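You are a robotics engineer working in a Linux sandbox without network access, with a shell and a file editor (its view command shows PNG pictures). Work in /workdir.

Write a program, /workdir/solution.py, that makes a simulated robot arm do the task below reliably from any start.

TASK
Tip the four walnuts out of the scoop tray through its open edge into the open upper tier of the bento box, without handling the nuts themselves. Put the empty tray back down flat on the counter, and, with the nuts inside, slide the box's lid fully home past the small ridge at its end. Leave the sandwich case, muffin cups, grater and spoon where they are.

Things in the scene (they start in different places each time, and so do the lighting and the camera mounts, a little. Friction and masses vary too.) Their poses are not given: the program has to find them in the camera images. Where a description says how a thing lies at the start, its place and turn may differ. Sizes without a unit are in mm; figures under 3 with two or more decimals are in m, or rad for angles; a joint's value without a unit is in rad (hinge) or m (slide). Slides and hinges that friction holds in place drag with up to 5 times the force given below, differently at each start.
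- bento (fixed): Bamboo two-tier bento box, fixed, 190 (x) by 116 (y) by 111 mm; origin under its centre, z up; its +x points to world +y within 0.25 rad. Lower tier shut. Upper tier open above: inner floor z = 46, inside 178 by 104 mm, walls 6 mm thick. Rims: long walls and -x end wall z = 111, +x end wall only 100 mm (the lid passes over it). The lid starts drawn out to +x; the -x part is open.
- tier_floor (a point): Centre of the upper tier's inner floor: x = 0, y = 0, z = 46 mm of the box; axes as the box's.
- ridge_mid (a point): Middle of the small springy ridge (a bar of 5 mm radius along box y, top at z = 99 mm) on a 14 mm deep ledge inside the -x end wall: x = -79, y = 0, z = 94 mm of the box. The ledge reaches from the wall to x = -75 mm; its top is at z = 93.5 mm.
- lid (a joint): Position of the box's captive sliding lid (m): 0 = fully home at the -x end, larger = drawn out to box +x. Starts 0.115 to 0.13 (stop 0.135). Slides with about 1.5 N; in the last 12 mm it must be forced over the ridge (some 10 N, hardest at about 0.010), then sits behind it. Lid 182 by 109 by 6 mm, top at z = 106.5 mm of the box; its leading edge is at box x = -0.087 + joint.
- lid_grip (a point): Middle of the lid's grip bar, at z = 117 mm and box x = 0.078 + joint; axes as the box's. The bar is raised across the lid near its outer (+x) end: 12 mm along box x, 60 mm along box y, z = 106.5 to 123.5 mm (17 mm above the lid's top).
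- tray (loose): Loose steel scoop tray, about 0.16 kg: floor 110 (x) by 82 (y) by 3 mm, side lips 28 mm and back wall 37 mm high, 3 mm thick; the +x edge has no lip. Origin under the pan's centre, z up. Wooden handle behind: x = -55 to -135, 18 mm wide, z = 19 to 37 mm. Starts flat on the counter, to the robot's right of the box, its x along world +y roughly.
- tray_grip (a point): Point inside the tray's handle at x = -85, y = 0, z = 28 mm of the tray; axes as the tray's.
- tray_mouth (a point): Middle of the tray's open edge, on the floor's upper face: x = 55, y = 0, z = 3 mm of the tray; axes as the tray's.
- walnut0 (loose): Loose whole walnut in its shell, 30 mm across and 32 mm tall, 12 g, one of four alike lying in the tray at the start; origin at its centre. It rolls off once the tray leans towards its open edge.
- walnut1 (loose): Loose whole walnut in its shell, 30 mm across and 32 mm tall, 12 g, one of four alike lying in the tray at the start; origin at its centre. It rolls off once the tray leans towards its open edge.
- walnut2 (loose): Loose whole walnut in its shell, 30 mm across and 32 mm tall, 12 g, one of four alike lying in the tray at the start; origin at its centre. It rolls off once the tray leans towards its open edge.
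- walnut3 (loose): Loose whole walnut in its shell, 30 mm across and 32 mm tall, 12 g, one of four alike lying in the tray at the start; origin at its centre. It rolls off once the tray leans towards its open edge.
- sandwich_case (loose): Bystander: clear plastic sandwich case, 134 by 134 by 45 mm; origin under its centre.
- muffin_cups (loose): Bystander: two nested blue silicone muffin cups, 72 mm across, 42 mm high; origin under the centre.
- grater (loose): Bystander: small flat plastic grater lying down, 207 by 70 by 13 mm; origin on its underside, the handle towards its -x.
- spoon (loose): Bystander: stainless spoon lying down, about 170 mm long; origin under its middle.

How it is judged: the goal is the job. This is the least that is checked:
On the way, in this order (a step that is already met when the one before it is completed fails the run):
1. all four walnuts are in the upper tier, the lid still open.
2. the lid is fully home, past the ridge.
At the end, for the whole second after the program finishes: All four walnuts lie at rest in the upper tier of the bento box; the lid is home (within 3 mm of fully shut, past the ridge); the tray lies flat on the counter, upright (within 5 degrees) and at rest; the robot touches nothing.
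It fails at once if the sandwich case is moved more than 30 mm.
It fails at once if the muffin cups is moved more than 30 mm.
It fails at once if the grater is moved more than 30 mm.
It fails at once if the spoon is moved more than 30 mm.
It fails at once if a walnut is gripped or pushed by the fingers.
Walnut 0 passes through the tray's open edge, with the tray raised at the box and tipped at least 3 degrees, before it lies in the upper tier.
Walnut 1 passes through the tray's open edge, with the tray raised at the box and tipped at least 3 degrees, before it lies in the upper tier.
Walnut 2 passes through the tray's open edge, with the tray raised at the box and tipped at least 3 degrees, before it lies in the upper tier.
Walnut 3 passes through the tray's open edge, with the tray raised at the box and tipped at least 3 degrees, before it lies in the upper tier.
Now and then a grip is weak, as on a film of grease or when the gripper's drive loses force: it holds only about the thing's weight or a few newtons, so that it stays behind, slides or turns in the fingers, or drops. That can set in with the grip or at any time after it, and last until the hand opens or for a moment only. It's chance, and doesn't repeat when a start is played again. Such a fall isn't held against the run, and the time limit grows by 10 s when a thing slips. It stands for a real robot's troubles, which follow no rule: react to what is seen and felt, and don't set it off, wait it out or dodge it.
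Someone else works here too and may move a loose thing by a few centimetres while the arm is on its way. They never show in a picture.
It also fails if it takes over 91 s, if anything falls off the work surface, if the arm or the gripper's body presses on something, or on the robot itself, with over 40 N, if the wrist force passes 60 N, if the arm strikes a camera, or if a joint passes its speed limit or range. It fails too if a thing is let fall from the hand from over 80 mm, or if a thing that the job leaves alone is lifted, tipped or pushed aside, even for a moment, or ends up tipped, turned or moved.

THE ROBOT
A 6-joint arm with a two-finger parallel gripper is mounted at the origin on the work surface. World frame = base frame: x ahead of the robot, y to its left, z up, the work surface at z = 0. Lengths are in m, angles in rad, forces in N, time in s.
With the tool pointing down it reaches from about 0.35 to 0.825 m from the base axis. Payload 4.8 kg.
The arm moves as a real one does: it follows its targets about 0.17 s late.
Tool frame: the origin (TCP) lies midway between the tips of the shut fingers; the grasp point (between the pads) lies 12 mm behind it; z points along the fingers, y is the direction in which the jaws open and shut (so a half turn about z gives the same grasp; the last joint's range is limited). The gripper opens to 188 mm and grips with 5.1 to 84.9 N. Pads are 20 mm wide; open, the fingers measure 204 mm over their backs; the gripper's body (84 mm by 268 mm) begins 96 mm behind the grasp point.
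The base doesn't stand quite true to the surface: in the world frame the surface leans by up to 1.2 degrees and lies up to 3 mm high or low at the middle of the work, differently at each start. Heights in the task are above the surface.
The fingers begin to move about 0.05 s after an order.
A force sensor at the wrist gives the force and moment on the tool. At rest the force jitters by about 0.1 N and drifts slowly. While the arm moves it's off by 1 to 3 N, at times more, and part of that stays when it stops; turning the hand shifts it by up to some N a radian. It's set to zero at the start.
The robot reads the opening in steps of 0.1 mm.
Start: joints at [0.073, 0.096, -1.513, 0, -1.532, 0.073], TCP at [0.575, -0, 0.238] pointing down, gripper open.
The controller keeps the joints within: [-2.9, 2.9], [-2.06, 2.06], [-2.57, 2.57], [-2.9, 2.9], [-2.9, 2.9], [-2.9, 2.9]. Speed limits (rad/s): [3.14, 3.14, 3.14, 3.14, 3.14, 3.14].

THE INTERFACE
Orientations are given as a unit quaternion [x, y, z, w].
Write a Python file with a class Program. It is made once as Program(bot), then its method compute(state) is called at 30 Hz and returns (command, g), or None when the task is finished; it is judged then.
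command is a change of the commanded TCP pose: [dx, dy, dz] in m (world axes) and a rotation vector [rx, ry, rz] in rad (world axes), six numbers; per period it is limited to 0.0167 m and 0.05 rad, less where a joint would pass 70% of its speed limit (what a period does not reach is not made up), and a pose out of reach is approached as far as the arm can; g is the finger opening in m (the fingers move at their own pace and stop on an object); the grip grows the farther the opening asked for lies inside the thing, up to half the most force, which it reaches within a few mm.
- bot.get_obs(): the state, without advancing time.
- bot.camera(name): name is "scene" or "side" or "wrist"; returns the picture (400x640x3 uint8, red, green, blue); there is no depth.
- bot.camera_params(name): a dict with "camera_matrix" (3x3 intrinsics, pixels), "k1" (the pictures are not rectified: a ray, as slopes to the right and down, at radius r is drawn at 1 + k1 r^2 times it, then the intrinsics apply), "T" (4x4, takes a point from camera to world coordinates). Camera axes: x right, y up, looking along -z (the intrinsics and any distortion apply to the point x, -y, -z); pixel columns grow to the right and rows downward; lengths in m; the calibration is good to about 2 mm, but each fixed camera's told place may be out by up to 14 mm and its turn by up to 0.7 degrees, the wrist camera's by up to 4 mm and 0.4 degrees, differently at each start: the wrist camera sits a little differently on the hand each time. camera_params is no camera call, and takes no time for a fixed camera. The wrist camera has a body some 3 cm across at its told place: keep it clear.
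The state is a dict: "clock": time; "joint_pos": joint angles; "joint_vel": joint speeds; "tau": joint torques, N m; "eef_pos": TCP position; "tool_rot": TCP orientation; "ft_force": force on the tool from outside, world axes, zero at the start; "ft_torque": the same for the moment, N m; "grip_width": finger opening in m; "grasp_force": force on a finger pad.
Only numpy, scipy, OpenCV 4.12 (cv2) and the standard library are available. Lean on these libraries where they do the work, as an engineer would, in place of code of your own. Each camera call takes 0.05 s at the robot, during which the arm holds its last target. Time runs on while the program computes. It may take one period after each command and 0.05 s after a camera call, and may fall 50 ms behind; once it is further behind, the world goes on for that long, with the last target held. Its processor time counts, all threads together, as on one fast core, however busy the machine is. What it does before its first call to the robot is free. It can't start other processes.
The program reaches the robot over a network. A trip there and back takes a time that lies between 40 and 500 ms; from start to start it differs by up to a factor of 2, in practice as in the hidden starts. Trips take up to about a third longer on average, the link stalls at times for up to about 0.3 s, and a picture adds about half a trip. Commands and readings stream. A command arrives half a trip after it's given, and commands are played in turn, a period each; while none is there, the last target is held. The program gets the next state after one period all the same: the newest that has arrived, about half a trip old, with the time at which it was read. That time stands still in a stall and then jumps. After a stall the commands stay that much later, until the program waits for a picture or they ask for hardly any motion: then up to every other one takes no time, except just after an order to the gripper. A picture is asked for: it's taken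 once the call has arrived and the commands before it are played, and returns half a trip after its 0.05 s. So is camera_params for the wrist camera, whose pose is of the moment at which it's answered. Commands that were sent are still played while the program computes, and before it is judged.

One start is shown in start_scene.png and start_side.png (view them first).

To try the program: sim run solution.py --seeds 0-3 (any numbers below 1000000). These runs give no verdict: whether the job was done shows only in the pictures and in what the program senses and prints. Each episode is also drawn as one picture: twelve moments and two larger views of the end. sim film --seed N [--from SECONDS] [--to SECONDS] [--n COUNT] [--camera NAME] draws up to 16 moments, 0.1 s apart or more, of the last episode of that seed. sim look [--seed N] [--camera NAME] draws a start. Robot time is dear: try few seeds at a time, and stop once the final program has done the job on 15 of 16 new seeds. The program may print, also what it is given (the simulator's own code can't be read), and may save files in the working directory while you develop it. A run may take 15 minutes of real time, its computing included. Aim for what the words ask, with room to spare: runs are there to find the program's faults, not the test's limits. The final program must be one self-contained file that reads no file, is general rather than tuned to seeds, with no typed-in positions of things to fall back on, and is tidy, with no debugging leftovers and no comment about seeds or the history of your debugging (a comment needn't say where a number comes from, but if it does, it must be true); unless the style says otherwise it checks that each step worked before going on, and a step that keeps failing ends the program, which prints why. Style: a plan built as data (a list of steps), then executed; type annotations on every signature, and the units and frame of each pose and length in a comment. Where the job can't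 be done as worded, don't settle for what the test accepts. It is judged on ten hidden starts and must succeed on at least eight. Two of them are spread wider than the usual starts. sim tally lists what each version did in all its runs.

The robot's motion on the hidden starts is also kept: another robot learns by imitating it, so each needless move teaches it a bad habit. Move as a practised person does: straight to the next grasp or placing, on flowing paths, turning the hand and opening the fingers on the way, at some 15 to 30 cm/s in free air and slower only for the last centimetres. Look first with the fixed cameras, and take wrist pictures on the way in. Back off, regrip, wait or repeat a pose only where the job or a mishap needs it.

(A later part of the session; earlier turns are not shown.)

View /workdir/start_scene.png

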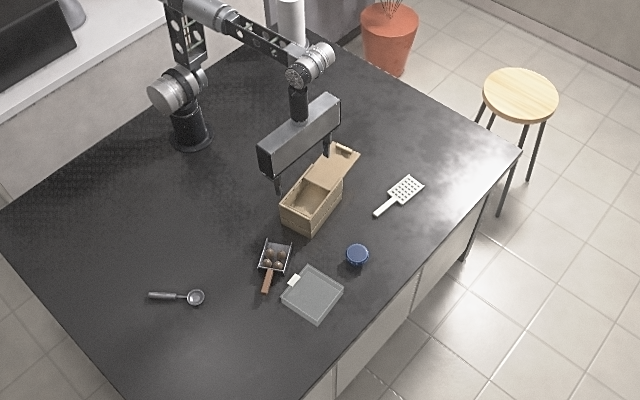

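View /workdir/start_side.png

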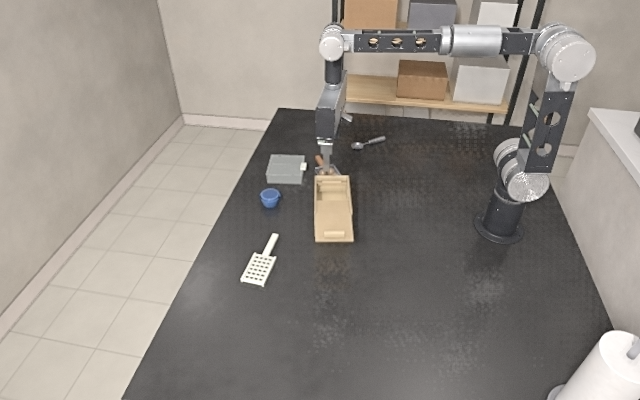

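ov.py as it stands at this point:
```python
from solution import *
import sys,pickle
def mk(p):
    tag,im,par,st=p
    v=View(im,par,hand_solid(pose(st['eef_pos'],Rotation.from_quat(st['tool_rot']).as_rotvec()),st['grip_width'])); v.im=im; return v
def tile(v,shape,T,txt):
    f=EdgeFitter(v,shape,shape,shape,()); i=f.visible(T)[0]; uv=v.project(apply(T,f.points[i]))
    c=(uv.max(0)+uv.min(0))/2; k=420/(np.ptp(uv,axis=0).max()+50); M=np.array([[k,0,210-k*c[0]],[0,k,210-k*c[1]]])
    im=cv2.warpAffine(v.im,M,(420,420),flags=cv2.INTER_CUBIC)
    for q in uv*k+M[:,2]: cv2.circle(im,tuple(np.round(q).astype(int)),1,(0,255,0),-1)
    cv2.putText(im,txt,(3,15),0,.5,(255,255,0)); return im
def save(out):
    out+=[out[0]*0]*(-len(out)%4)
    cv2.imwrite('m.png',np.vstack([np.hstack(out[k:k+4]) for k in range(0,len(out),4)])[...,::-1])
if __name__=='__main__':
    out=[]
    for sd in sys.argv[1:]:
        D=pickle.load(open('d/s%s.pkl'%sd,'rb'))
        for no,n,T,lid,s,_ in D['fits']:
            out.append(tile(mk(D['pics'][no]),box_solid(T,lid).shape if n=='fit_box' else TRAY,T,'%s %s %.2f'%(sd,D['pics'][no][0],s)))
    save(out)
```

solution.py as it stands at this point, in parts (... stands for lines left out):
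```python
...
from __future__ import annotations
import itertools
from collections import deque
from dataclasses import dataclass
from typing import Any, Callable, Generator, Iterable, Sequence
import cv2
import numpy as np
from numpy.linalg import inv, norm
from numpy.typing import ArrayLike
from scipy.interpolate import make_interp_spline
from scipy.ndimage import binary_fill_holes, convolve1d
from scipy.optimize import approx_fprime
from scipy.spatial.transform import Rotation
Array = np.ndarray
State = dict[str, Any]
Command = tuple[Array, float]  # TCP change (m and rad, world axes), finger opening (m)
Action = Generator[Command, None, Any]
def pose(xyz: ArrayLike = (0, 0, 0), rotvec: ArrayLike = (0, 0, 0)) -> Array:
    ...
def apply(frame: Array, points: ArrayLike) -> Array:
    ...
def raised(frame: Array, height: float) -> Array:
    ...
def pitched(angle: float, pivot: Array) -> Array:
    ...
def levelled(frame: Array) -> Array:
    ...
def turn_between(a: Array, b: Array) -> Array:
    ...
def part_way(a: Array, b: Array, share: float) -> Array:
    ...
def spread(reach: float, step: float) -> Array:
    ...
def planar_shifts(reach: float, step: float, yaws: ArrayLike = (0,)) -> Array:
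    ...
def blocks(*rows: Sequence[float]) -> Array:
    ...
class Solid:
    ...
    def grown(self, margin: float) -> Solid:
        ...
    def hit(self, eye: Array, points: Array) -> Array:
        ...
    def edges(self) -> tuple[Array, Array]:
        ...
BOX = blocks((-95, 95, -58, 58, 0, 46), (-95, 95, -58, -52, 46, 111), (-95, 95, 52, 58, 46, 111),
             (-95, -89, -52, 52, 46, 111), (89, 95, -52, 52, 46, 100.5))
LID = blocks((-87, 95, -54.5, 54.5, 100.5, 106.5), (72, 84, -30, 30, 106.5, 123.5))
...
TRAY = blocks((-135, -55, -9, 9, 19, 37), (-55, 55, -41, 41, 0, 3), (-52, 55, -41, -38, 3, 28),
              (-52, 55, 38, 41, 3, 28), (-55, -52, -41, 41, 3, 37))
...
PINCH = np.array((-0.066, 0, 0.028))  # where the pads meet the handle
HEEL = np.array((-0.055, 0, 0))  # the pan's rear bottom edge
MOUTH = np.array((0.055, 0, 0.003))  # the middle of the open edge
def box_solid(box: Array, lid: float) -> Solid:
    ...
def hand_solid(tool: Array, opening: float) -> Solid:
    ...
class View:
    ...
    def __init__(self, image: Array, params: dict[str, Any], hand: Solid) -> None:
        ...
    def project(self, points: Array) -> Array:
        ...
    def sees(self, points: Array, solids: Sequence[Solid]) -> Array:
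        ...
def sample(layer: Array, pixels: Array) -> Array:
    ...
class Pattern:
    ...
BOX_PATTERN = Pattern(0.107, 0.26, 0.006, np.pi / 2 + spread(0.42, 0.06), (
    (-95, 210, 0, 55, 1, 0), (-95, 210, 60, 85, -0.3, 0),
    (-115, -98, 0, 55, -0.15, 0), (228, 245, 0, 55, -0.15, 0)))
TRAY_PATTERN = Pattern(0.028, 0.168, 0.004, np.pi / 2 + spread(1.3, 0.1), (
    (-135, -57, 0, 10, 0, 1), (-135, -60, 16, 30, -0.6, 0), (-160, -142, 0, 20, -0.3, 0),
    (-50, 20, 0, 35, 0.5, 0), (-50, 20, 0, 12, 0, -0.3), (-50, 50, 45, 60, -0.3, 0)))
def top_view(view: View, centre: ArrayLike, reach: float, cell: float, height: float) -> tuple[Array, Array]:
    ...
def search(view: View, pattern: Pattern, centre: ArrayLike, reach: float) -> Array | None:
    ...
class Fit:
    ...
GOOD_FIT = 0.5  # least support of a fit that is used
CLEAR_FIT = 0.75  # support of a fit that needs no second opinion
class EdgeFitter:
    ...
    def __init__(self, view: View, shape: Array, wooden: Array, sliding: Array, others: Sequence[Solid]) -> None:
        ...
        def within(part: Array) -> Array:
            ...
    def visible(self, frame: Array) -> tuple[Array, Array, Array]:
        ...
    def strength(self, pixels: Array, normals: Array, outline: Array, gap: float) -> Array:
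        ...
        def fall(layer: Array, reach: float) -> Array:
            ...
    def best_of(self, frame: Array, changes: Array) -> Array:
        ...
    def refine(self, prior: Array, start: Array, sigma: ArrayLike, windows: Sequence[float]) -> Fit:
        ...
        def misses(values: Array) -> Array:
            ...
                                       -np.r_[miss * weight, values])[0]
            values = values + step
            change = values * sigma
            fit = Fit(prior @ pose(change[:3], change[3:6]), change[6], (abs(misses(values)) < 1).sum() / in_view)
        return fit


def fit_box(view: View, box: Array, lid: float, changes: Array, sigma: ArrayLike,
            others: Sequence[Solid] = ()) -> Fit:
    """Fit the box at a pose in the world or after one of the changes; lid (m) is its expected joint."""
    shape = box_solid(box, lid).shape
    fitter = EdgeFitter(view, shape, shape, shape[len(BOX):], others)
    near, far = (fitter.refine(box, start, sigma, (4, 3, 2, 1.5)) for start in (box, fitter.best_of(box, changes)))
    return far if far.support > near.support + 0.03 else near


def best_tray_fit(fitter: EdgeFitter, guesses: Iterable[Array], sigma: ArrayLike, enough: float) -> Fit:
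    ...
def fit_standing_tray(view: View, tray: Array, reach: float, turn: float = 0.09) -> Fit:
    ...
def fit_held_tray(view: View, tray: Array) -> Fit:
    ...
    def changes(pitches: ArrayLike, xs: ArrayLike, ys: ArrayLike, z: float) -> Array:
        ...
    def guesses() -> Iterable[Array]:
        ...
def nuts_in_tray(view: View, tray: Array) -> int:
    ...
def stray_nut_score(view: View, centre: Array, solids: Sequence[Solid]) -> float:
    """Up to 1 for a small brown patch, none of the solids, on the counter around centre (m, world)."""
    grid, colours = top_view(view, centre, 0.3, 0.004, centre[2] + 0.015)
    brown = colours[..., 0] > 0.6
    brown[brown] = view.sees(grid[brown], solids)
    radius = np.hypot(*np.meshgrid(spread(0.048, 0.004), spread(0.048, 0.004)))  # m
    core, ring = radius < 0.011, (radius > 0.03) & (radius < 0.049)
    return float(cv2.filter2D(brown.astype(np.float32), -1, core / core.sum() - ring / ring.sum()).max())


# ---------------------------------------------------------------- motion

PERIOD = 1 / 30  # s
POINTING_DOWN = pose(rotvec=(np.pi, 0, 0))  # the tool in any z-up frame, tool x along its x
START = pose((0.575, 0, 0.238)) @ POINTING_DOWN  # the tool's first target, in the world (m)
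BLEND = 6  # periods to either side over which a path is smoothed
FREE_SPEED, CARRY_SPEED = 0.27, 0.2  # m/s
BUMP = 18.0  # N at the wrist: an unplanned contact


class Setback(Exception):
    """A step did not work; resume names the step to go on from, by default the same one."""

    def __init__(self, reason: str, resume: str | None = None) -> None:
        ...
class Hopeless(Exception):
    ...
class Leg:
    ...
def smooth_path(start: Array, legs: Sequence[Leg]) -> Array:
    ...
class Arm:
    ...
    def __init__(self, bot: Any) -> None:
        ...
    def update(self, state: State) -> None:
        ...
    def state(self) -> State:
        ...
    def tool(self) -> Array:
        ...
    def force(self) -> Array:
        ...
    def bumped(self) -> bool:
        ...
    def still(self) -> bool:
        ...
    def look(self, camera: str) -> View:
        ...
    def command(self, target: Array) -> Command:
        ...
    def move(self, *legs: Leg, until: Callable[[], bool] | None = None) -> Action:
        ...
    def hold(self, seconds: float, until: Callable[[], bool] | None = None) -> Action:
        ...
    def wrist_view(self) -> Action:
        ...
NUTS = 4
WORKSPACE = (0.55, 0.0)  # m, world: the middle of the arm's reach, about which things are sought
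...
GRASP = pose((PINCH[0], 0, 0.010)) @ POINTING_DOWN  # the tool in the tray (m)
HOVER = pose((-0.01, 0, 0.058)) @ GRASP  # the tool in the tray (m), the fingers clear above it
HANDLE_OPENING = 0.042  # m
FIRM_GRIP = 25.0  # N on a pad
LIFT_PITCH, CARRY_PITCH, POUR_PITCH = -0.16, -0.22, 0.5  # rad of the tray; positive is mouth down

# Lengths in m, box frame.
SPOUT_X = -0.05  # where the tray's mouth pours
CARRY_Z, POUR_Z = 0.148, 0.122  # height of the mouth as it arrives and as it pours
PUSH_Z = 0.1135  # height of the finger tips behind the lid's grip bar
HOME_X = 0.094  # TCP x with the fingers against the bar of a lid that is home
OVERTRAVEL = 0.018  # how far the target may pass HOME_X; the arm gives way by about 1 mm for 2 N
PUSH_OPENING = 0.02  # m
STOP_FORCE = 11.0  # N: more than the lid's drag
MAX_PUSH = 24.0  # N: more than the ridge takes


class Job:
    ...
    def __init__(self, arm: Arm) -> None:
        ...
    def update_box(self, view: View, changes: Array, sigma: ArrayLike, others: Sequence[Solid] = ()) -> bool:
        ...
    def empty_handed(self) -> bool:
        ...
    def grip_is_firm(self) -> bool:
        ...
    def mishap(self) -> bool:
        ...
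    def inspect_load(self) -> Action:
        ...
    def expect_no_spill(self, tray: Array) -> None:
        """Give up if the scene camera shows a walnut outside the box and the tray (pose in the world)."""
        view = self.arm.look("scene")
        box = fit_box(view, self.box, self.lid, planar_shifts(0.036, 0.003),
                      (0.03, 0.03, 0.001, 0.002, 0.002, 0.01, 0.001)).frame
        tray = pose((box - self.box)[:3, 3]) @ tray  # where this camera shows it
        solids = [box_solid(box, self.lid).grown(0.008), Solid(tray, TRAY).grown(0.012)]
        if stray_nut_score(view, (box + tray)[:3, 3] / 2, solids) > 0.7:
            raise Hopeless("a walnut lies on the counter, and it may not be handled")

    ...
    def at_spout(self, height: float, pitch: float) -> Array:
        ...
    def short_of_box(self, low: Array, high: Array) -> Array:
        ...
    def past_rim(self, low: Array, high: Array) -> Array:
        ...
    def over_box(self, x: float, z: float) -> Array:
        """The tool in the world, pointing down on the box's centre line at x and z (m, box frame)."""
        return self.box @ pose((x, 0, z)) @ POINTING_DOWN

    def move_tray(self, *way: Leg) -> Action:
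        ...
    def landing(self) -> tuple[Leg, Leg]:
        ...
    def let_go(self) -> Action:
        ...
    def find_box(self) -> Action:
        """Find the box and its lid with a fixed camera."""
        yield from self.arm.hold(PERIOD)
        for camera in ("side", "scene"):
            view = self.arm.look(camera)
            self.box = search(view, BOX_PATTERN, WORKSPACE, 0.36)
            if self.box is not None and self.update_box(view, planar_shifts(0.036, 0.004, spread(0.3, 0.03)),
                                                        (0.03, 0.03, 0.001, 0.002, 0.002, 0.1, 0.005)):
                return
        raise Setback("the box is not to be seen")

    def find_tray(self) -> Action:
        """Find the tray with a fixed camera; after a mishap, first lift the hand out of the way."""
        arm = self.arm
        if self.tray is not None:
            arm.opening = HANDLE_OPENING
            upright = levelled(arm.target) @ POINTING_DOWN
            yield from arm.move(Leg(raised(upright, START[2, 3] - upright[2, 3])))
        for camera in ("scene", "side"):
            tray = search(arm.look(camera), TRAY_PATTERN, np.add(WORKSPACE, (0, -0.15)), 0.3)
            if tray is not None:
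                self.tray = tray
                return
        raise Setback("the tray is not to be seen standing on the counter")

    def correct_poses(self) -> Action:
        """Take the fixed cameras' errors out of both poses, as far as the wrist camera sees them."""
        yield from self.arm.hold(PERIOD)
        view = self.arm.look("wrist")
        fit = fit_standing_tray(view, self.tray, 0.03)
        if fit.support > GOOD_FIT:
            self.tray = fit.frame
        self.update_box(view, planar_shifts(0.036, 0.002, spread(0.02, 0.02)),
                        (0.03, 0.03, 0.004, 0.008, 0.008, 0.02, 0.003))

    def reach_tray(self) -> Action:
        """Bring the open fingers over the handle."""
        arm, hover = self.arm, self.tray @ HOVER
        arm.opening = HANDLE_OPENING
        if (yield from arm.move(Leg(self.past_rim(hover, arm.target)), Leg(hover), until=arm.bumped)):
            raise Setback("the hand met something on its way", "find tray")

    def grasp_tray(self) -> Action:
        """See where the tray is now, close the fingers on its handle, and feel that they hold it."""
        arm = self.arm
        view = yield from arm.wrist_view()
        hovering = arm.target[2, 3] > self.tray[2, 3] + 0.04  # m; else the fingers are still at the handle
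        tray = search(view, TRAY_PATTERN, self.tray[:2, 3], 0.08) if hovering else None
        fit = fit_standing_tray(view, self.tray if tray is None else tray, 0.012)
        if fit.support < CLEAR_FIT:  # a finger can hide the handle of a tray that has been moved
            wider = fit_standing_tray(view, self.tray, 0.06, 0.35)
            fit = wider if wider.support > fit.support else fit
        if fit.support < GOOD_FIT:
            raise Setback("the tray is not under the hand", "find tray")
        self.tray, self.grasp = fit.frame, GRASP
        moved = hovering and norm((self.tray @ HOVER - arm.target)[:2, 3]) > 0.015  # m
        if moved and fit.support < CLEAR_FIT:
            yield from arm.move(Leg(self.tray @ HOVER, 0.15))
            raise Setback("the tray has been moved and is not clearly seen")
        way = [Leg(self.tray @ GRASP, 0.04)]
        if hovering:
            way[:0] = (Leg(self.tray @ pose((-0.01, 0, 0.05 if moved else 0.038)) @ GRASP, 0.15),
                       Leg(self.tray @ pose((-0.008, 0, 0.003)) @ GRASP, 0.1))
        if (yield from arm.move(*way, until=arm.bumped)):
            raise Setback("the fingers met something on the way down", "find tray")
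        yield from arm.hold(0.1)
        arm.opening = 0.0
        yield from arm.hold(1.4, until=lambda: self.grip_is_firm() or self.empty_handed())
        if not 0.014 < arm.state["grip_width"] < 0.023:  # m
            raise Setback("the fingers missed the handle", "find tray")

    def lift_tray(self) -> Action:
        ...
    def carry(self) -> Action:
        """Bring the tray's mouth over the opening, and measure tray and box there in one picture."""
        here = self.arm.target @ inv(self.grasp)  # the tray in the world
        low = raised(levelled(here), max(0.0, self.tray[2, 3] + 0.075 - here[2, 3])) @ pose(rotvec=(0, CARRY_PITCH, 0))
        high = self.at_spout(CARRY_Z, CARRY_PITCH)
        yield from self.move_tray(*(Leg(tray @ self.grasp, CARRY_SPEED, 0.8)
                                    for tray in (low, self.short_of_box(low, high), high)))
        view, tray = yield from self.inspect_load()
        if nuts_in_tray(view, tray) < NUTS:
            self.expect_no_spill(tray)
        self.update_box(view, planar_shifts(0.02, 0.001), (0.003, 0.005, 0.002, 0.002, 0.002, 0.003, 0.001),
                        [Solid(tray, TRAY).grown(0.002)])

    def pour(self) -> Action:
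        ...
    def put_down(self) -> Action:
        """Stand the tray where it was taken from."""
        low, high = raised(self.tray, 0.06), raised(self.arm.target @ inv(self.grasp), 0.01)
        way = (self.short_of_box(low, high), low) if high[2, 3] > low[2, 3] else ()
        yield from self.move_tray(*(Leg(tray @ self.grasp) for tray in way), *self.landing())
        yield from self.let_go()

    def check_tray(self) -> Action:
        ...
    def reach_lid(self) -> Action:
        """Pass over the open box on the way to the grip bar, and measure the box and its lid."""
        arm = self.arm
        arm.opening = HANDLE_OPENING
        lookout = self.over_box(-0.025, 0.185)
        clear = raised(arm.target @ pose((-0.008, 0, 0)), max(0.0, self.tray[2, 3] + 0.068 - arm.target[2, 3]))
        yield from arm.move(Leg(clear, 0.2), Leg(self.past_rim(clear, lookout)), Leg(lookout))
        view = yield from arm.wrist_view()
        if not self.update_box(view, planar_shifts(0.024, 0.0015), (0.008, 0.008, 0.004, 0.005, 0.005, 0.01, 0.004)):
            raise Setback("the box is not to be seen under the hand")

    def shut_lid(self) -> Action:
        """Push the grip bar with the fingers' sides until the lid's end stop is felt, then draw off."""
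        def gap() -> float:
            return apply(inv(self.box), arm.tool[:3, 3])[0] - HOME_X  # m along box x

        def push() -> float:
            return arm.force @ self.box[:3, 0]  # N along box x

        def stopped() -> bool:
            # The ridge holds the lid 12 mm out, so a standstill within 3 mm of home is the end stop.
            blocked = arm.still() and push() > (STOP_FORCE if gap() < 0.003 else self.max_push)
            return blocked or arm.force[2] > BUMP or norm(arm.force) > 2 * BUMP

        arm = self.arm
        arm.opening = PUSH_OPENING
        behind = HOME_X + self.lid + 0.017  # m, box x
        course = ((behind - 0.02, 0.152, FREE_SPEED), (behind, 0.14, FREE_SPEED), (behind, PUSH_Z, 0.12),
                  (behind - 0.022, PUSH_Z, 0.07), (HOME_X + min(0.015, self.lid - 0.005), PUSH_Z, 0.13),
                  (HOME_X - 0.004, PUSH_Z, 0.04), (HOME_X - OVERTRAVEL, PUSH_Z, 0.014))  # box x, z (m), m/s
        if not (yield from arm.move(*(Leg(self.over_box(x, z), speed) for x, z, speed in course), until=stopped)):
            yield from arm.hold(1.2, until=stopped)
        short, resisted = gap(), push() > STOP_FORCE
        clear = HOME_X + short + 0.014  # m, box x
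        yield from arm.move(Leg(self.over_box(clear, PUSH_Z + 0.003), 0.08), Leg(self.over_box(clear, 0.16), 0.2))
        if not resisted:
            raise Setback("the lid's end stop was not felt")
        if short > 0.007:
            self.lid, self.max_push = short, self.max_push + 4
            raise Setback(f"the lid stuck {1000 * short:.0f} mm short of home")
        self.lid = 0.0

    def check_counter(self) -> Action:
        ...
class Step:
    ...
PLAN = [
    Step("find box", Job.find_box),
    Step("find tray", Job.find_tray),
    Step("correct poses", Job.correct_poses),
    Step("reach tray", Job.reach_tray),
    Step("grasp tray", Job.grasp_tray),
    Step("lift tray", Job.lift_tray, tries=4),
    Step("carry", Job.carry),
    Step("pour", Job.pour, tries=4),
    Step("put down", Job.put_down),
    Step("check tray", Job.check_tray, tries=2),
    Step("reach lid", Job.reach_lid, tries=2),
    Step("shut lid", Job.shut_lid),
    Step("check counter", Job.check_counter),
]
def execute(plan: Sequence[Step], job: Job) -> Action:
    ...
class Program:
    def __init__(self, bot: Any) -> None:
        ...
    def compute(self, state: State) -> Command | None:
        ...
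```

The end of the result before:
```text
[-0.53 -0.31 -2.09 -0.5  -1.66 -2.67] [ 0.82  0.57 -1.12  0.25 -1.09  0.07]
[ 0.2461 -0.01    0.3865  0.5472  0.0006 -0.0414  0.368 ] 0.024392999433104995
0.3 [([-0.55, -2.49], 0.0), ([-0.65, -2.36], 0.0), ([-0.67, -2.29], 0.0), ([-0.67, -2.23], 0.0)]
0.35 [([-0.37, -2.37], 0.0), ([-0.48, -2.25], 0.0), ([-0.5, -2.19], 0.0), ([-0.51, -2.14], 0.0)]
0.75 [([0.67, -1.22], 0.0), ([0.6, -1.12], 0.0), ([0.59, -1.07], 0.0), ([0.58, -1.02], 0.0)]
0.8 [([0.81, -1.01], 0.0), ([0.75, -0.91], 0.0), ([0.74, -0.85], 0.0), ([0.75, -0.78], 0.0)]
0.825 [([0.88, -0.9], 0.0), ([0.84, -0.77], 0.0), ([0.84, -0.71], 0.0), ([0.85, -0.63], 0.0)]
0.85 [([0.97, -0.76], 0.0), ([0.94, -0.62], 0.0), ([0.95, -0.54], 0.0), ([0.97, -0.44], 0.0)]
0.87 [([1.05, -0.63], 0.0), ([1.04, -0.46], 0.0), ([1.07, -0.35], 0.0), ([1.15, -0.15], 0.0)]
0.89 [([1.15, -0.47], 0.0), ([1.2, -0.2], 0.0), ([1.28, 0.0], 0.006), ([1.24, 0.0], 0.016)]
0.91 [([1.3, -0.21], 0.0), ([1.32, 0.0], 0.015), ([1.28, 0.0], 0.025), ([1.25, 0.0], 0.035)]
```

```bash
cd /workdir; python3 - <<'E'
s=open('solution.py').read()
def rep(a,b):
    global s
    assert s.count(a)==1,a
    s=s.replace(a,b)
rep('''        """The tool in the world, pointing down on the box's centre line at x and z (m, box frame)."""
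        return self.box @ pose((x, 0, z)) @ POINTING_DOWN
''','''        """The tool in the world at x and z (m, box frame): pointing down or, far out, a little outwards."""
        tool = self.box @ pose((x, 0, z)) @ POINTING_DOWN
        place, radius = tool[:3, 3], norm(tool[:2, 3])  # m, world
        lean = max(0.0, radius - EASY_REACH) / HAND_LENGTH  # rad
        return pose(place, lean * np.cross(place, (0, 0, 1)) / radius) @ pose(-place) @ tool
''')
rep('''BUMP = 18.0''','''EASY_REACH = 0.81  # m from the base axis, with the tool pointing down
HAND_LENGTH = 0.37  # m, roughly, from the wrist joint to the TCP
BUMP = 18.0''')
rep('''def fit_box(''','''# How far the box may lie from its prior, in its frame: x, y, z (m), turns about them (rad), the lid (m).
SIGMA_FIXED = (0.03, 0.03, 0.001, 0.002, 0.002, 0.1, 0.005)  # in a fixed camera
SIGMA_WRIST = (0.03, 0.03, 0.004, 0.008, 0.008, 0.02, 0.003)  # in the first wrist picture
SIGMA_SPOUT = (0.003, 0.005, 0.002, 0.002, 0.002, 0.003, 0.001)  # mostly hidden by the tray
SIGMA_ABOVE = (0.008, 0.008, 0.004, 0.005, 0.005, 0.01, 0.004)  # from right above


def fit_box(''')
rep('''planar_shifts(0.036, 0.003),
                      (0.03, 0.03, 0.001, 0.002, 0.002, 0.01, 0.001)).frame''','planar_shifts(0.036, 0.003), SIGMA_FIXED).frame')
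rep('''self.update_box(view, planar_shifts(0.036, 0.004, spread(0.3, 0.03)),
                                                        (0.03, 0.03, 0.001, 0.002, 0.002, 0.1, 0.005)):''','self.update_box(view, changes, SIGMA_FIXED):')
rep('''        for camera in ("side", "scene"):
''','''        changes = planar_shifts(0.036, 0.004, spread(0.3, 0.03))
        for camera in ("side", "scene"):
''')
rep(''',
                        (0.03, 0.03, 0.004, 0.008, 0.008, 0.02, 0.003))''',', SIGMA_WRIST)')
rep('''(0.003, 0.005, 0.002, 0.002, 0.002, 0.003, 0.001),
                        [''','SIGMA_SPOUT, [')
rep('(0.008, 0.008, 0.004, 0.005, 0.005, 0.01, 0.004)):','SIGMA_ABOVE):')
rep('Solid(tray, TRAY).grown(0.012)','Solid(tray, TRAY).grown(0.025)')
rep('''        if not resisted:
''','''        if not resisted:
            self.lid = LID_TRAVEL  # the next try starts behind the bar wherever it is
''')
rep('''OVERTRAVEL = ''','''LID_TRAVEL = 0.135  # the lid's joint at its outer stop
OVERTRAVEL = ''')
rep('''        low = raised(levelled(here), max(0.0, self.tray[2, 3] + 0.075 - here[2, 3])) @ pose(rotvec=(0, CARRY_PITCH, 0))
        high = self.at_spout(CARRY_Z, CARRY_PITCH)
''','''        rise = max(0.0, self.tray[2, 3] + 0.075 - here[2, 3])  # m, world z: to clear the other things
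        low = raised(levelled(here), rise) @ pose(rotvec=(0, CARRY_PITCH, 0))  # the tray in the world
        high = self.at_spout(CARRY_Z, CARRY_PITCH)
''')
rep('''        low, high = raised(self.tray, 0.06), raised(''','''        # The tray in the world (m): over its place, clear of the other things; and just above where it is.
        low, high = raised(self.tray, 0.06), raised(''')
rep('''        clear = raised(arm.target''','''        # The tool in the world (m), backed off the pan and above the handle.
        clear = raised(arm.target''')
rep('''self.tray @ HOVER
        arm.opening''','''self.tray @ HOVER  # the tool in the world
        arm.opening''')
rep('''levelled(arm.target) @ POINTING_DOWN
''','''levelled(arm.target) @ POINTING_DOWN  # the tool in the world
''')
rep('''        if hovering:
''','''        if hovering:  # come down a little behind the pan; the offsets are in m, tray frame
''')
rep('''at a pose in the world or after one of the changes; lid (m) is its expected joint."""
    shape = box_solid(box, lid).shape
''','''at a pose in the world or after one of the changes; lid (m) is its expected joint."""
    shape = box_solid(box, lid).shape  # m, box frame
''')
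open('solution.py','w').write(s)
E
python3 -m pyflakes solution.py; (cat solution.py devtail.py; echo EASY_REACH=0.68) > inj.py; sim run inj.py --seeds 13 | tail -12;  mv d/r_*.pkl d/s113.pkl
```

```text
     11.7 pour      held   [0.5172 0.1617 0.1482] [0.005 0.519 1.425] s 0.88 G [-0.0658  0.0033  0.0094] pitch 0.025
    nuts 0
     14.6 check tray stan   [ 0.6308 -0.0573  0.0024] [ 0.003 -0.007  2.062] s 0.85 
     17.4 reach lid box    [0.5283 0.2637 0.0063] [ 0.016 -0.002  1.44 ] s 0.96 lid 0.1148
     22.4 check counter box    [0.5323 0.2619 0.0059] [ 0.018 -0.003  1.433] s 0.72 lid -0.0017
    stray 0.45
    Done: the tray is empty and back on the counter, and the lid is home.
    KEY 93109
    LID end -2.1 mm, 18 N; ridge 11.4 mm before, 18 N
    F {'reach tray': 2, 'grasp tray': 2, 'lift tray': 4, 'carry': 5, 'pour': 3, 'put down': 5, 'check tray': 2, 'reach lid': 3, 'shut lid': 18, 'check counter': 2}
seed 13 drawn, picture: /workdir/pics/film_27_13.png
1 run
```

```bash
cd /workdir; python3 - <<'E'
from ov import *
out=[]
for s in (113,103):
    D=pickle.load(open('d/s%d.pkl'%s,'rb')); v=mk(D['pics'][-1]); F=D['fits']; box=F[-1][2]; tray=pose((box-F[-1][5])[:3,3])@F[-3][2]
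    c=(box+tray)[:3,3]/2; g,col=top_view(v,c,.3,.004,c[2]+.015); b=col[...,0]>.6; a=b.copy()
    b[b]=v.sees(g[b],[box_solid(box,0).grown(.008),Solid(tray,TRAY).grown(.025)])
    im=sample(v.im,v.project(g)); im[b]=(255,0,0); out.append(im); print(b.sum(), min(l[1]['joint_pos'][2]*-1 for l in D['log']))
cv2.imwrite('m.png',cv2.resize(np.hstack(out),None,fx=4,fy=4)[...,::-1])
E
```

View /workdir/m.png

```text
101 1.293101676791867
36 1.5192352695167344
```

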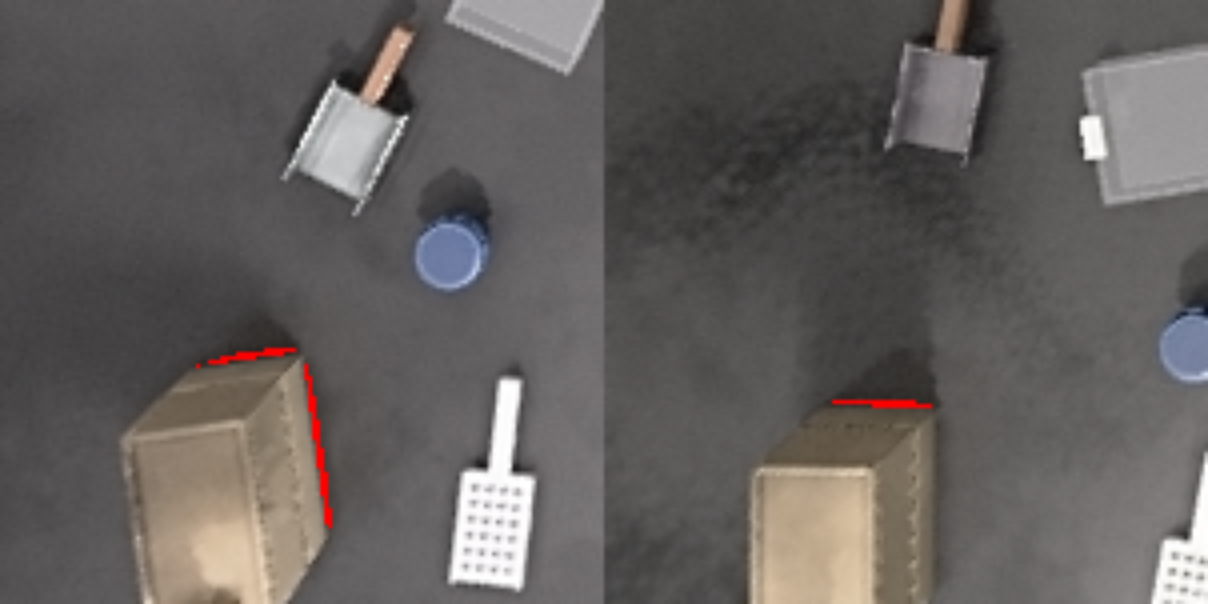

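```bash
cd /workdir; python3 - <<'E'
s=open('solution.py').read()
a='''    brown[brown] = view.sees(grid[brown], solids)
'''
assert a in s
s=s.replace(a,'''    for solid in (view.hand, *solids):
        brown[brown] = np.isinf(solid.hit(view.eye, grid[brown]))
''')
open('solution.py','w').write(s)
from ov import *
for s in (113,103,107):
    D=pickle.load(open('d/s%d.pkl'%s,'rb')); v=mk(D['pics'][-1]); F=D['fits']; box=F[-1][2]; tray=pose((box-F[-1][5])[:3,3])@F[-3][2]
    print(s,stray_nut_score(v,(box+tray)[:3,3]/2,[box_solid(box,0).grown(.008),Solid(tray,TRAY).grown(.025)]))
E
sim run solution.py --seeds 200-207
```

```text
113 0.0
103 0.0
107 1.0
seed 200: ran (21.37 s, 0.92 s of it while the program computed)
  peaks (forces smoothed over 0.04 s; joint_speed as a share of its limit): {'wrist_N': 18.32, 'joint_speed': 0.45}
  printed:
    Done: the tray is empty and back on the counter, and the lid is home.
seed 201: ran (23.05 s, 1.15 s of it while the program computed)
  peaks (forces smoothed over 0.04 s; joint_speed as a share of its limit): {'wrist_N': 17.22, 'joint_speed': 0.43}
  printed:
    Done: the tray is empty and back on the counter, and the lid is home.
seed 202: ran (22.34 s, 1.05 s of it while the program computed)
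  peaks (forces smoothed over 0.04 s; joint_speed as a share of its limit): {'wrist_N': 21.98, 'joint_speed': 0.45}
  printed:
    Done: the tray is empty and back on the counter, and the lid is home.
seed 203: ran (23.77 s, 0.78 s of it while the program computed)
  peaks (forces smoothed over 0.04 s; joint_speed as a share of its limit): {'wrist_N': 22.06, 'joint_speed': 0.52}
  printed:
    Done: the tray is empty and back on the counter, and the lid is home.
seed 204: ran (28.62 s, 1.17 s of it while the program computed)
  peaks (forces smoothed over 0.04 s; joint_speed as a share of its limit): {'wrist_N': 24.62, 'joint_speed': 0.43}
  printed:
    lift tray: the grip is too weak to carry the tray
    Done: the tray is empty and back on the counter, and the lid is home.
seed 205: ran (23.07 s, 1.23 s of it while the program computed)
  peaks (forces smoothed over 0.04 s; joint_speed as a share of its limit): {'wrist_N': 20.83, 'joint_speed': 0.4}
  printed:
    Done: the tray is empty and back on the counter, and the lid is home.
seed 206: ran (23.56 s, 1.07 s of it while the program computed)
  peaks (forces smoothed over 0.04 s; joint_speed as a share of its limit): {'wrist_N': 18.83, 'joint_speed': 0.46}
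  printed:
    Done: the tray is empty and back on the counter, and the lid is home.
seed 207: ran (24.29 s, 1.38 s of it while the program computed)
  peaks (forces smoothed over 0.04 s; joint_speed as a share of its limit): {'wrist_N': 19.06, 'joint_speed': 0.39}
  printed:
    Done: the tray is empty and back on the counter, and the lid is home.
seed 200 drawn, picture: /workdir/pics/film_35_200.png
seed 201 drawn, picture: /workdir/pics/film_35_201.png
seed 202 drawn, picture: /workdir/pics/film_35_202.png
seed 203 drawn, picture: /workdir/pics/film_35_203.png
seed 204 drawn, picture: /workdir/pics/film_35_204.png
seed 205 drawn, picture: /workdir/pics/film_35_205.png
seed 206 drawn, picture: /workdir/pics/film_35_206.png
seed 207 drawn, picture: /workdir/pics/film_35_207.png
8 run
```

```bash
cd /workdir; sim run solution.py --seeds 208-215 | grep -v -e drawn -e printed; python3 - <<'E'
import cv2,glob,numpy as np
A=[];B=[]
for s in range(200,216):
    I=cv2.imread(glob.glob(f'pics/film_*_{s}.png')[0])
    a=np.hstack([I[30:200,60:240],I[480:650,960:1140]]); a=cv2.resize(a,None,fx=1.35,fy=1.35,interpolation=cv2.INTER_CUBIC); cv2.putText(a,str(s),(3,220),0,.6,(0,255,255)); A.append(a)
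    b=cv2.resize(I[875:1010,180:380],None,fx=2,fy=2,interpolation=cv2.INTER_CUBIC); cv2.putText(b,str(s),(3,18),0,.6,(0,255,255)); B.append(b)
for n,L in (('m.png',A),('m2.png',B)): cv2.imwrite(n,np.vstack([np.hstack(L[k:k+4]) for k in range(0,16,4)]))
E
```

View /workdir/m.png

View /workdir/m2.png

```text
seed 208: ran (23.03 s, 1.01 s of it while the program computed)
  peaks (forces smoothed over 0.04 s; joint_speed as a share of its limit): {'wrist_N': 16.28, 'joint_speed': 0.45}
    Done: the tray is empty and back on the counter, and the lid is home.
seed 209: ran (24.17 s, 0.99 s of it while the program computed)
  peaks (forces smoothed over 0.04 s; joint_speed as a share of its limit): {'wrist_N': 24.24, 'joint_speed': 0.44}
    Done: the tray is empty and back on the counter, and the lid is home.
seed 210: ran (25.6 s, 1.06 s of it while the program computed)
  peaks (forces smoothed over 0.04 s; joint_speed as a share of its limit): {'wrist_N': 19.98, 'joint_speed': 0.47}
    Done: the tray is empty and back on the counter, and the lid is home.
seed 211: ran (23.59 s, 1.07 s of it while the program computed)
  peaks (forces smoothed over 0.04 s; joint_speed as a share of its limit): {'wrist_N': 23.73, 'joint_speed': 0.39}
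    Done: the tray is empty and back on the counter, and the lid is home.
seed 212: ran (22.68 s, 1.24 s of it while the program computed)
  peaks (forces smoothed over 0.04 s; joint_speed as a share of its limit): {'wrist_N': 30.94, 'joint_speed': 0.41}
    Done: the tray is empty and back on the counter, and the lid is home.
seed 213: ran (21.41 s, 1.07 s of it while the program computed)
  peaks (forces smoothed over 0.04 s; joint_speed as a share of its limit): {'wrist_N': 18.84, 'joint_speed': 0.42}
    Done: the tray is empty and back on the counter, and the lid is home.
seed 214: ran (24.87 s, 1.52 s of it while the program computed)
  peaks (forces smoothed over 0.04 s; joint_speed as a share of its limit): {'wrist_N': 21.17, 'joint_speed': 0.45}
    Done: the tray is empty and back on the counter, and the lid is home.
seed 215: ran (22.42 s, 1.2 s of it while the program computed)
  peaks (forces smoothed over 0.04 s; joint_speed as a share of its limit): {'wrist_N': 18.45, 'joint_speed': 0.45}
    Done: the tray is empty and back on the counter, and the lid is home.
8 run
```

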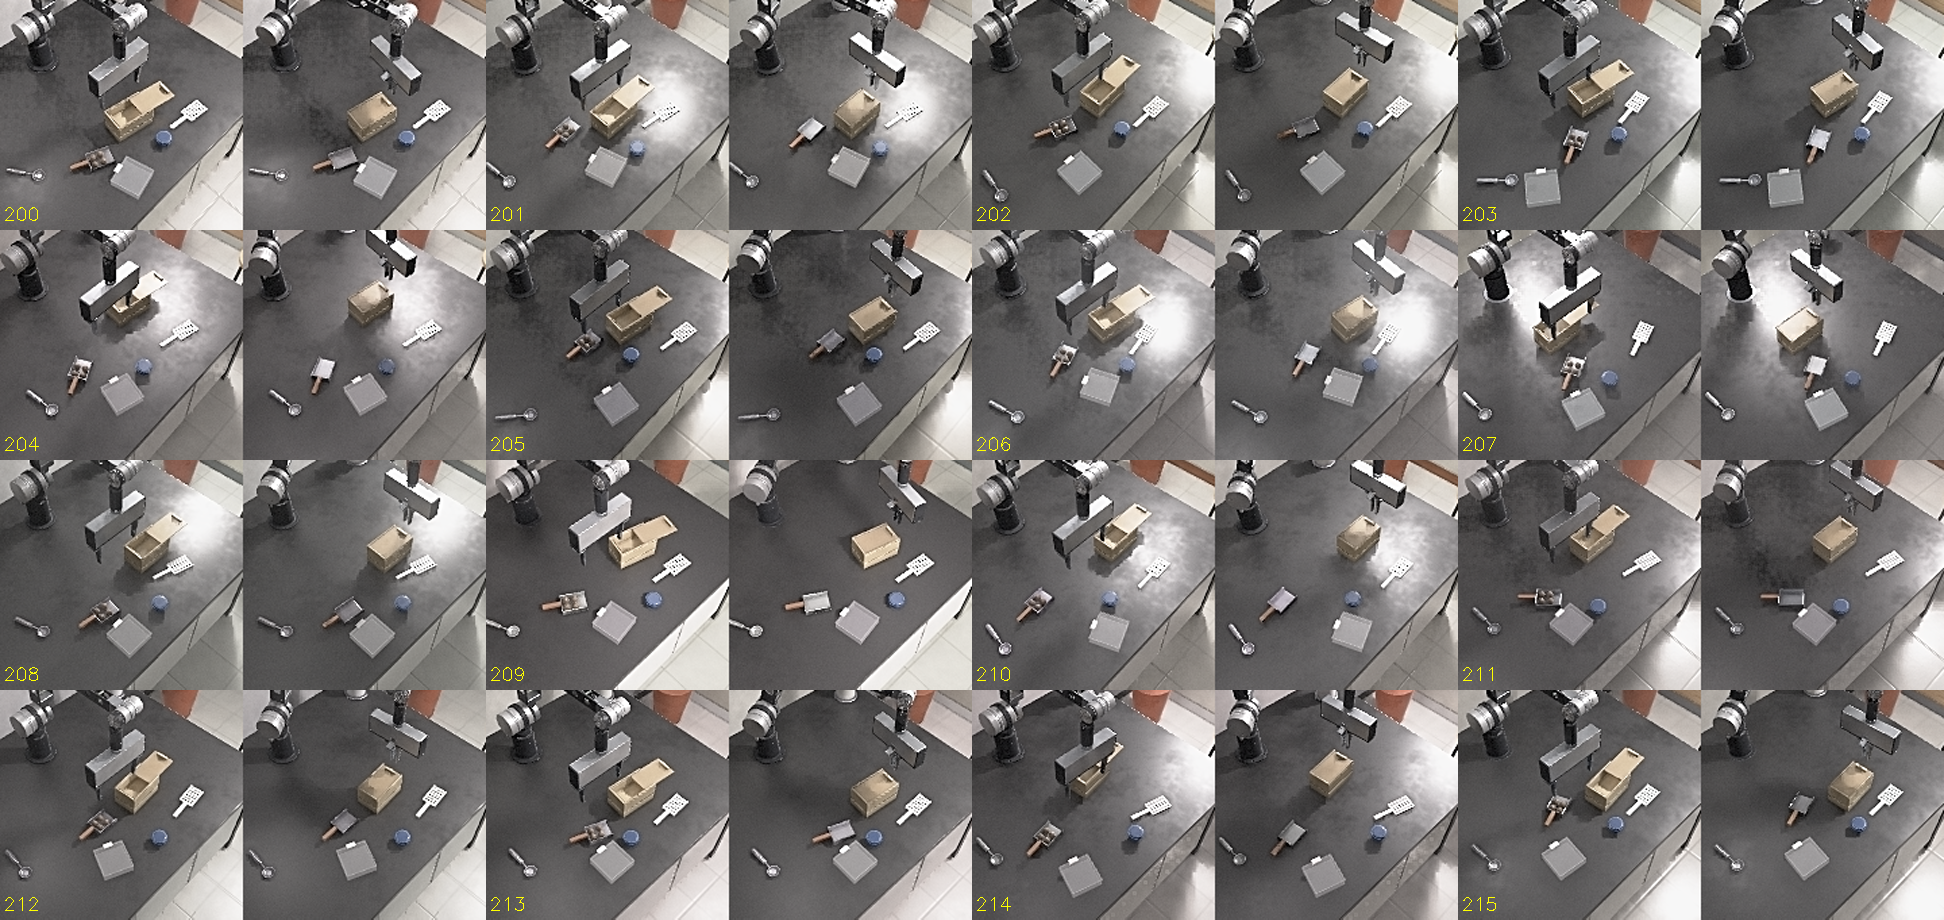

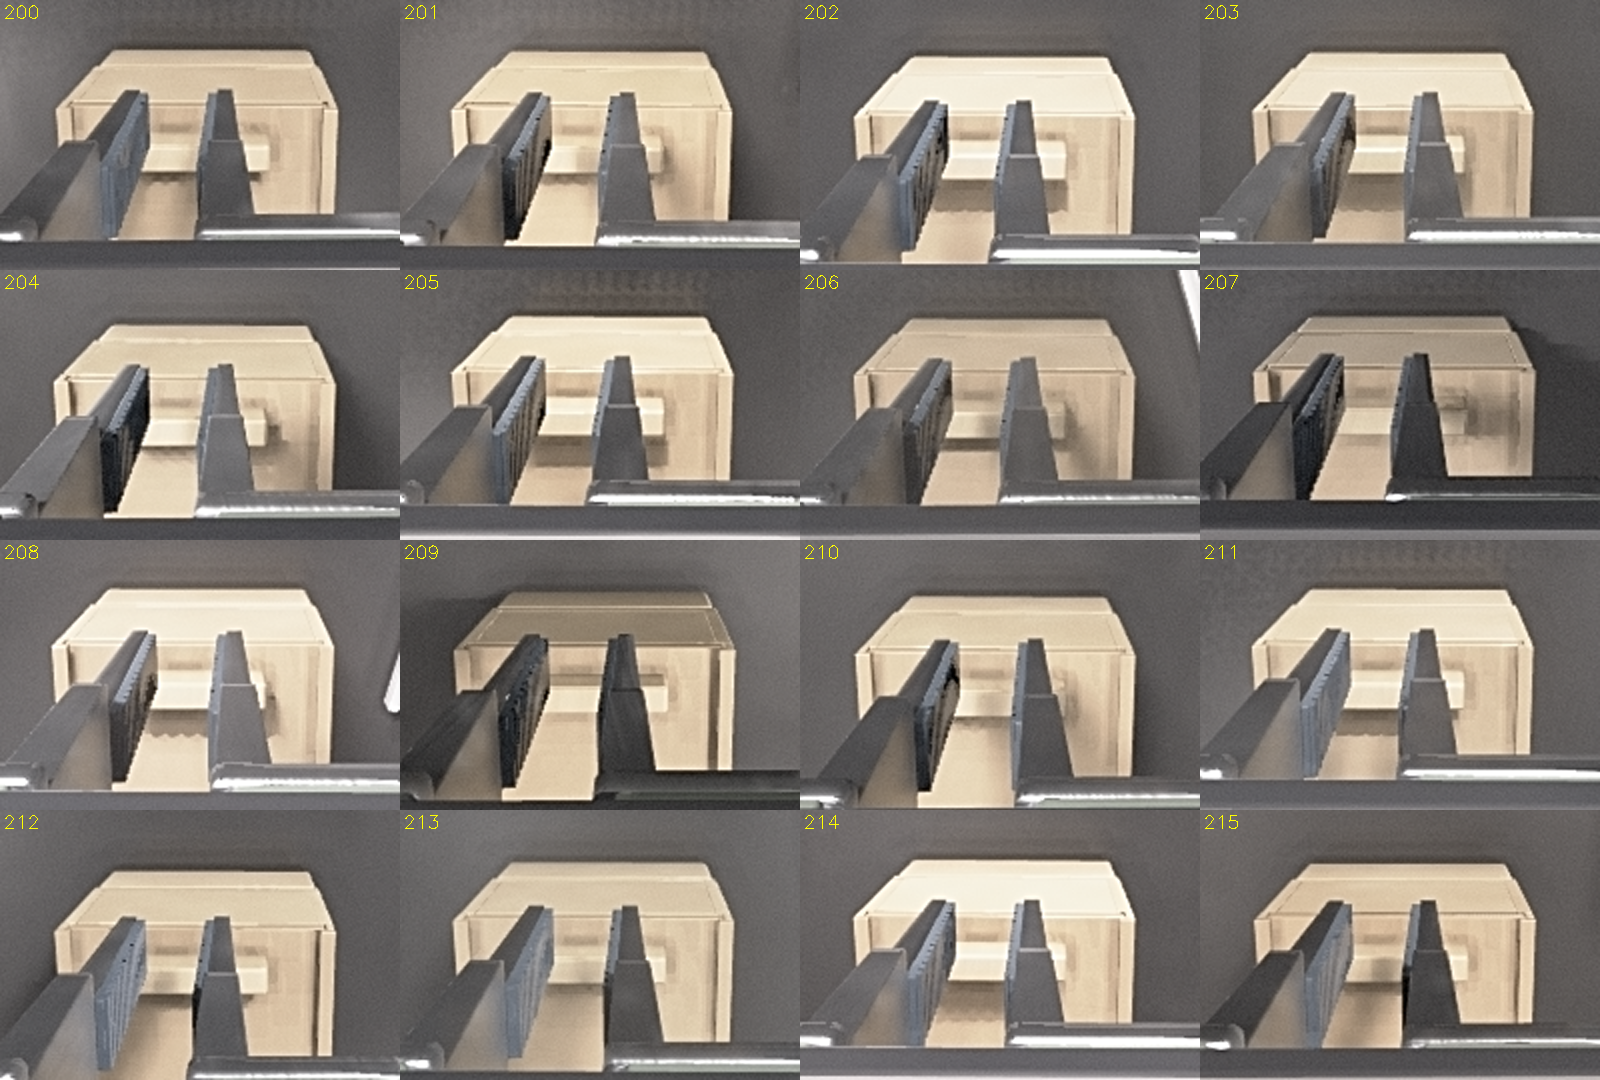

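```bash
cd /workdir; a=$(sim film --seed 200 --from 11.6 --to 13.4 --n 8 --camera wrist | cut -d' ' -f2); b=$(sim film --seed 211 --from 12.8 --to 14.8 --n 8 --camera wrist| cut -d' ' -f2); python3 -c "
import cv2,numpy as np
cv2.imwrite('m.png',np.vstack([cv2.imread('$a'),cv2.imread('$b')]))"; sim tally; python3 -m pyflakes solution.py; grep -n -i -E 'print\(|seed|open\(' solution.py; wc -l solution.py
```

View /workdir/m.png

```text
versions 1-1: 2 runs
version 2, exp.py: 1 runs, on seeds 1; peak wrist force 10 N, highest fall 61 mm, largest shift of a thing to be left alone 0 mm
version 3, dev.py: 2 runs, on seeds 0-1; peak wrist force 26 N, highest fall 52 mm, largest shift of a thing to be left alone 0 mm
version 4, dev.py: 6 runs, on seeds 2-7; peak wrist force 7 N, highest fall 0 mm, largest shift of a thing to be left alone 0 mm
version 5, dev.py: 1 runs, on seeds 5; peak wrist force 30 N, highest fall 62 mm, largest shift of a thing to be left alone 0 mm
version 6, dev.py: 9 runs, on seeds 2,6-13; peak wrist force 25 N, highest fall 60 mm, largest shift of a thing to be left alone 0 mm
version 7, inj.py: 1 runs, on seeds 3; peak wrist force 4 N, highest fall 0 mm, largest shift of a thing to be left alone 0 mm
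version 8, inj.py: 1 runs, on seeds 4; peak wrist force 21 N, highest fall 108 mm, largest shift of a thing to be left alone 0 mm
version 9, inj.py: 1 runs, on seeds 7; peak wrist force 21 N, highest fall 90 mm, largest shift of a thing to be left alone 0 mm
version 10, inj.py: 1 runs, on seeds 3; peak wrist force 24 N, highest fall 42 mm, largest shift of a thing to be left alone 0 mm
version 11, inj.py: 1 runs, on seeds 7; peak wrist force 20 N, highest fall 76 mm, largest shift of a thing to be left alone 0 mm
version 12, inj.py: 1 runs, on seeds 13; peak wrist force 18 N, highest fall 58 mm, largest shift of a thing to be left alone 0 mm
version 13, solution.py as it stands: 16 runs, on seeds 200-215; peak wrist force 31 N, highest fall 64 mm, largest shift of a thing to be left alone 0 mm
877:            print(f"{step.name}: {setback}")
879:                print(f"Stopped: '{step.name}' failed {step.tries} times.")
883:            print(f"Stopped at '{step.name}': {reason}.")
885:    print("Done: the tray is empty and back on the counter, and the lid is home.")
895 solution.py
```

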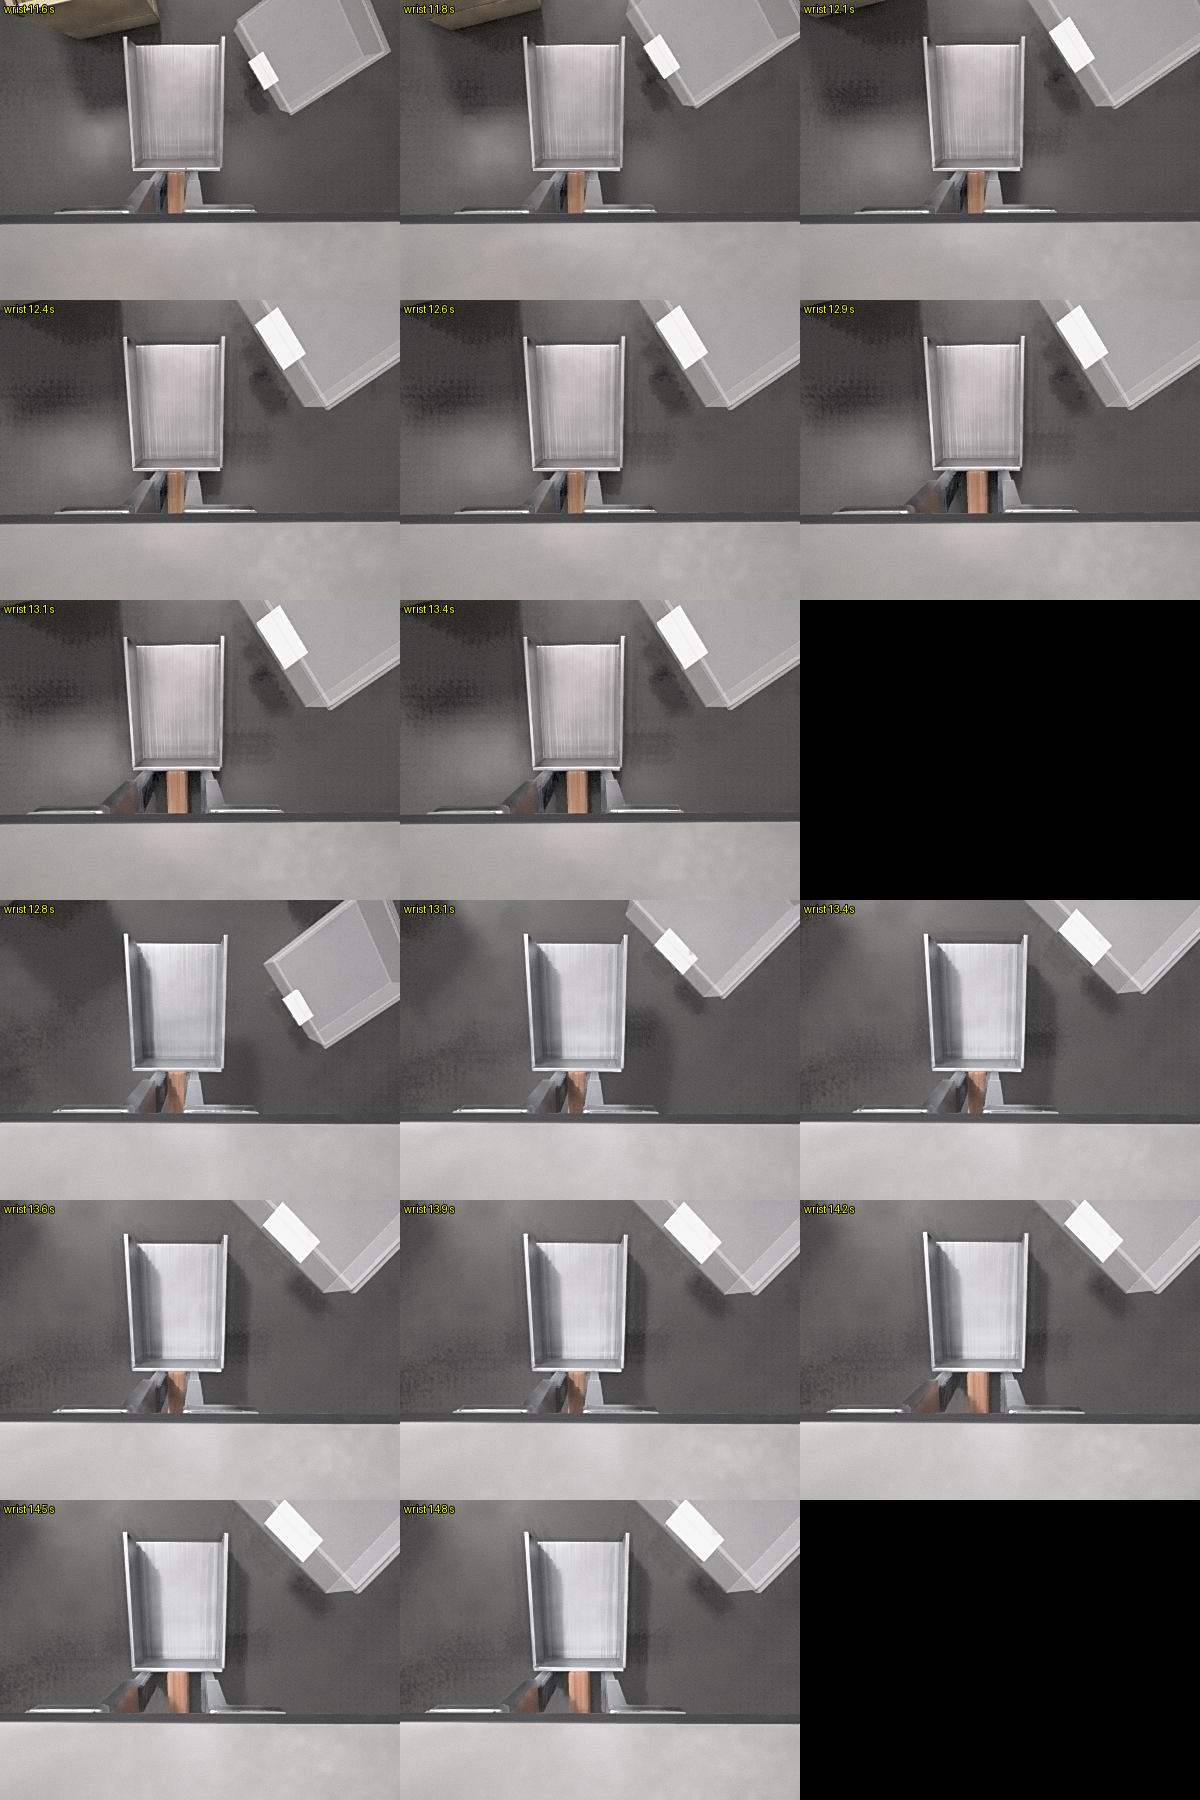

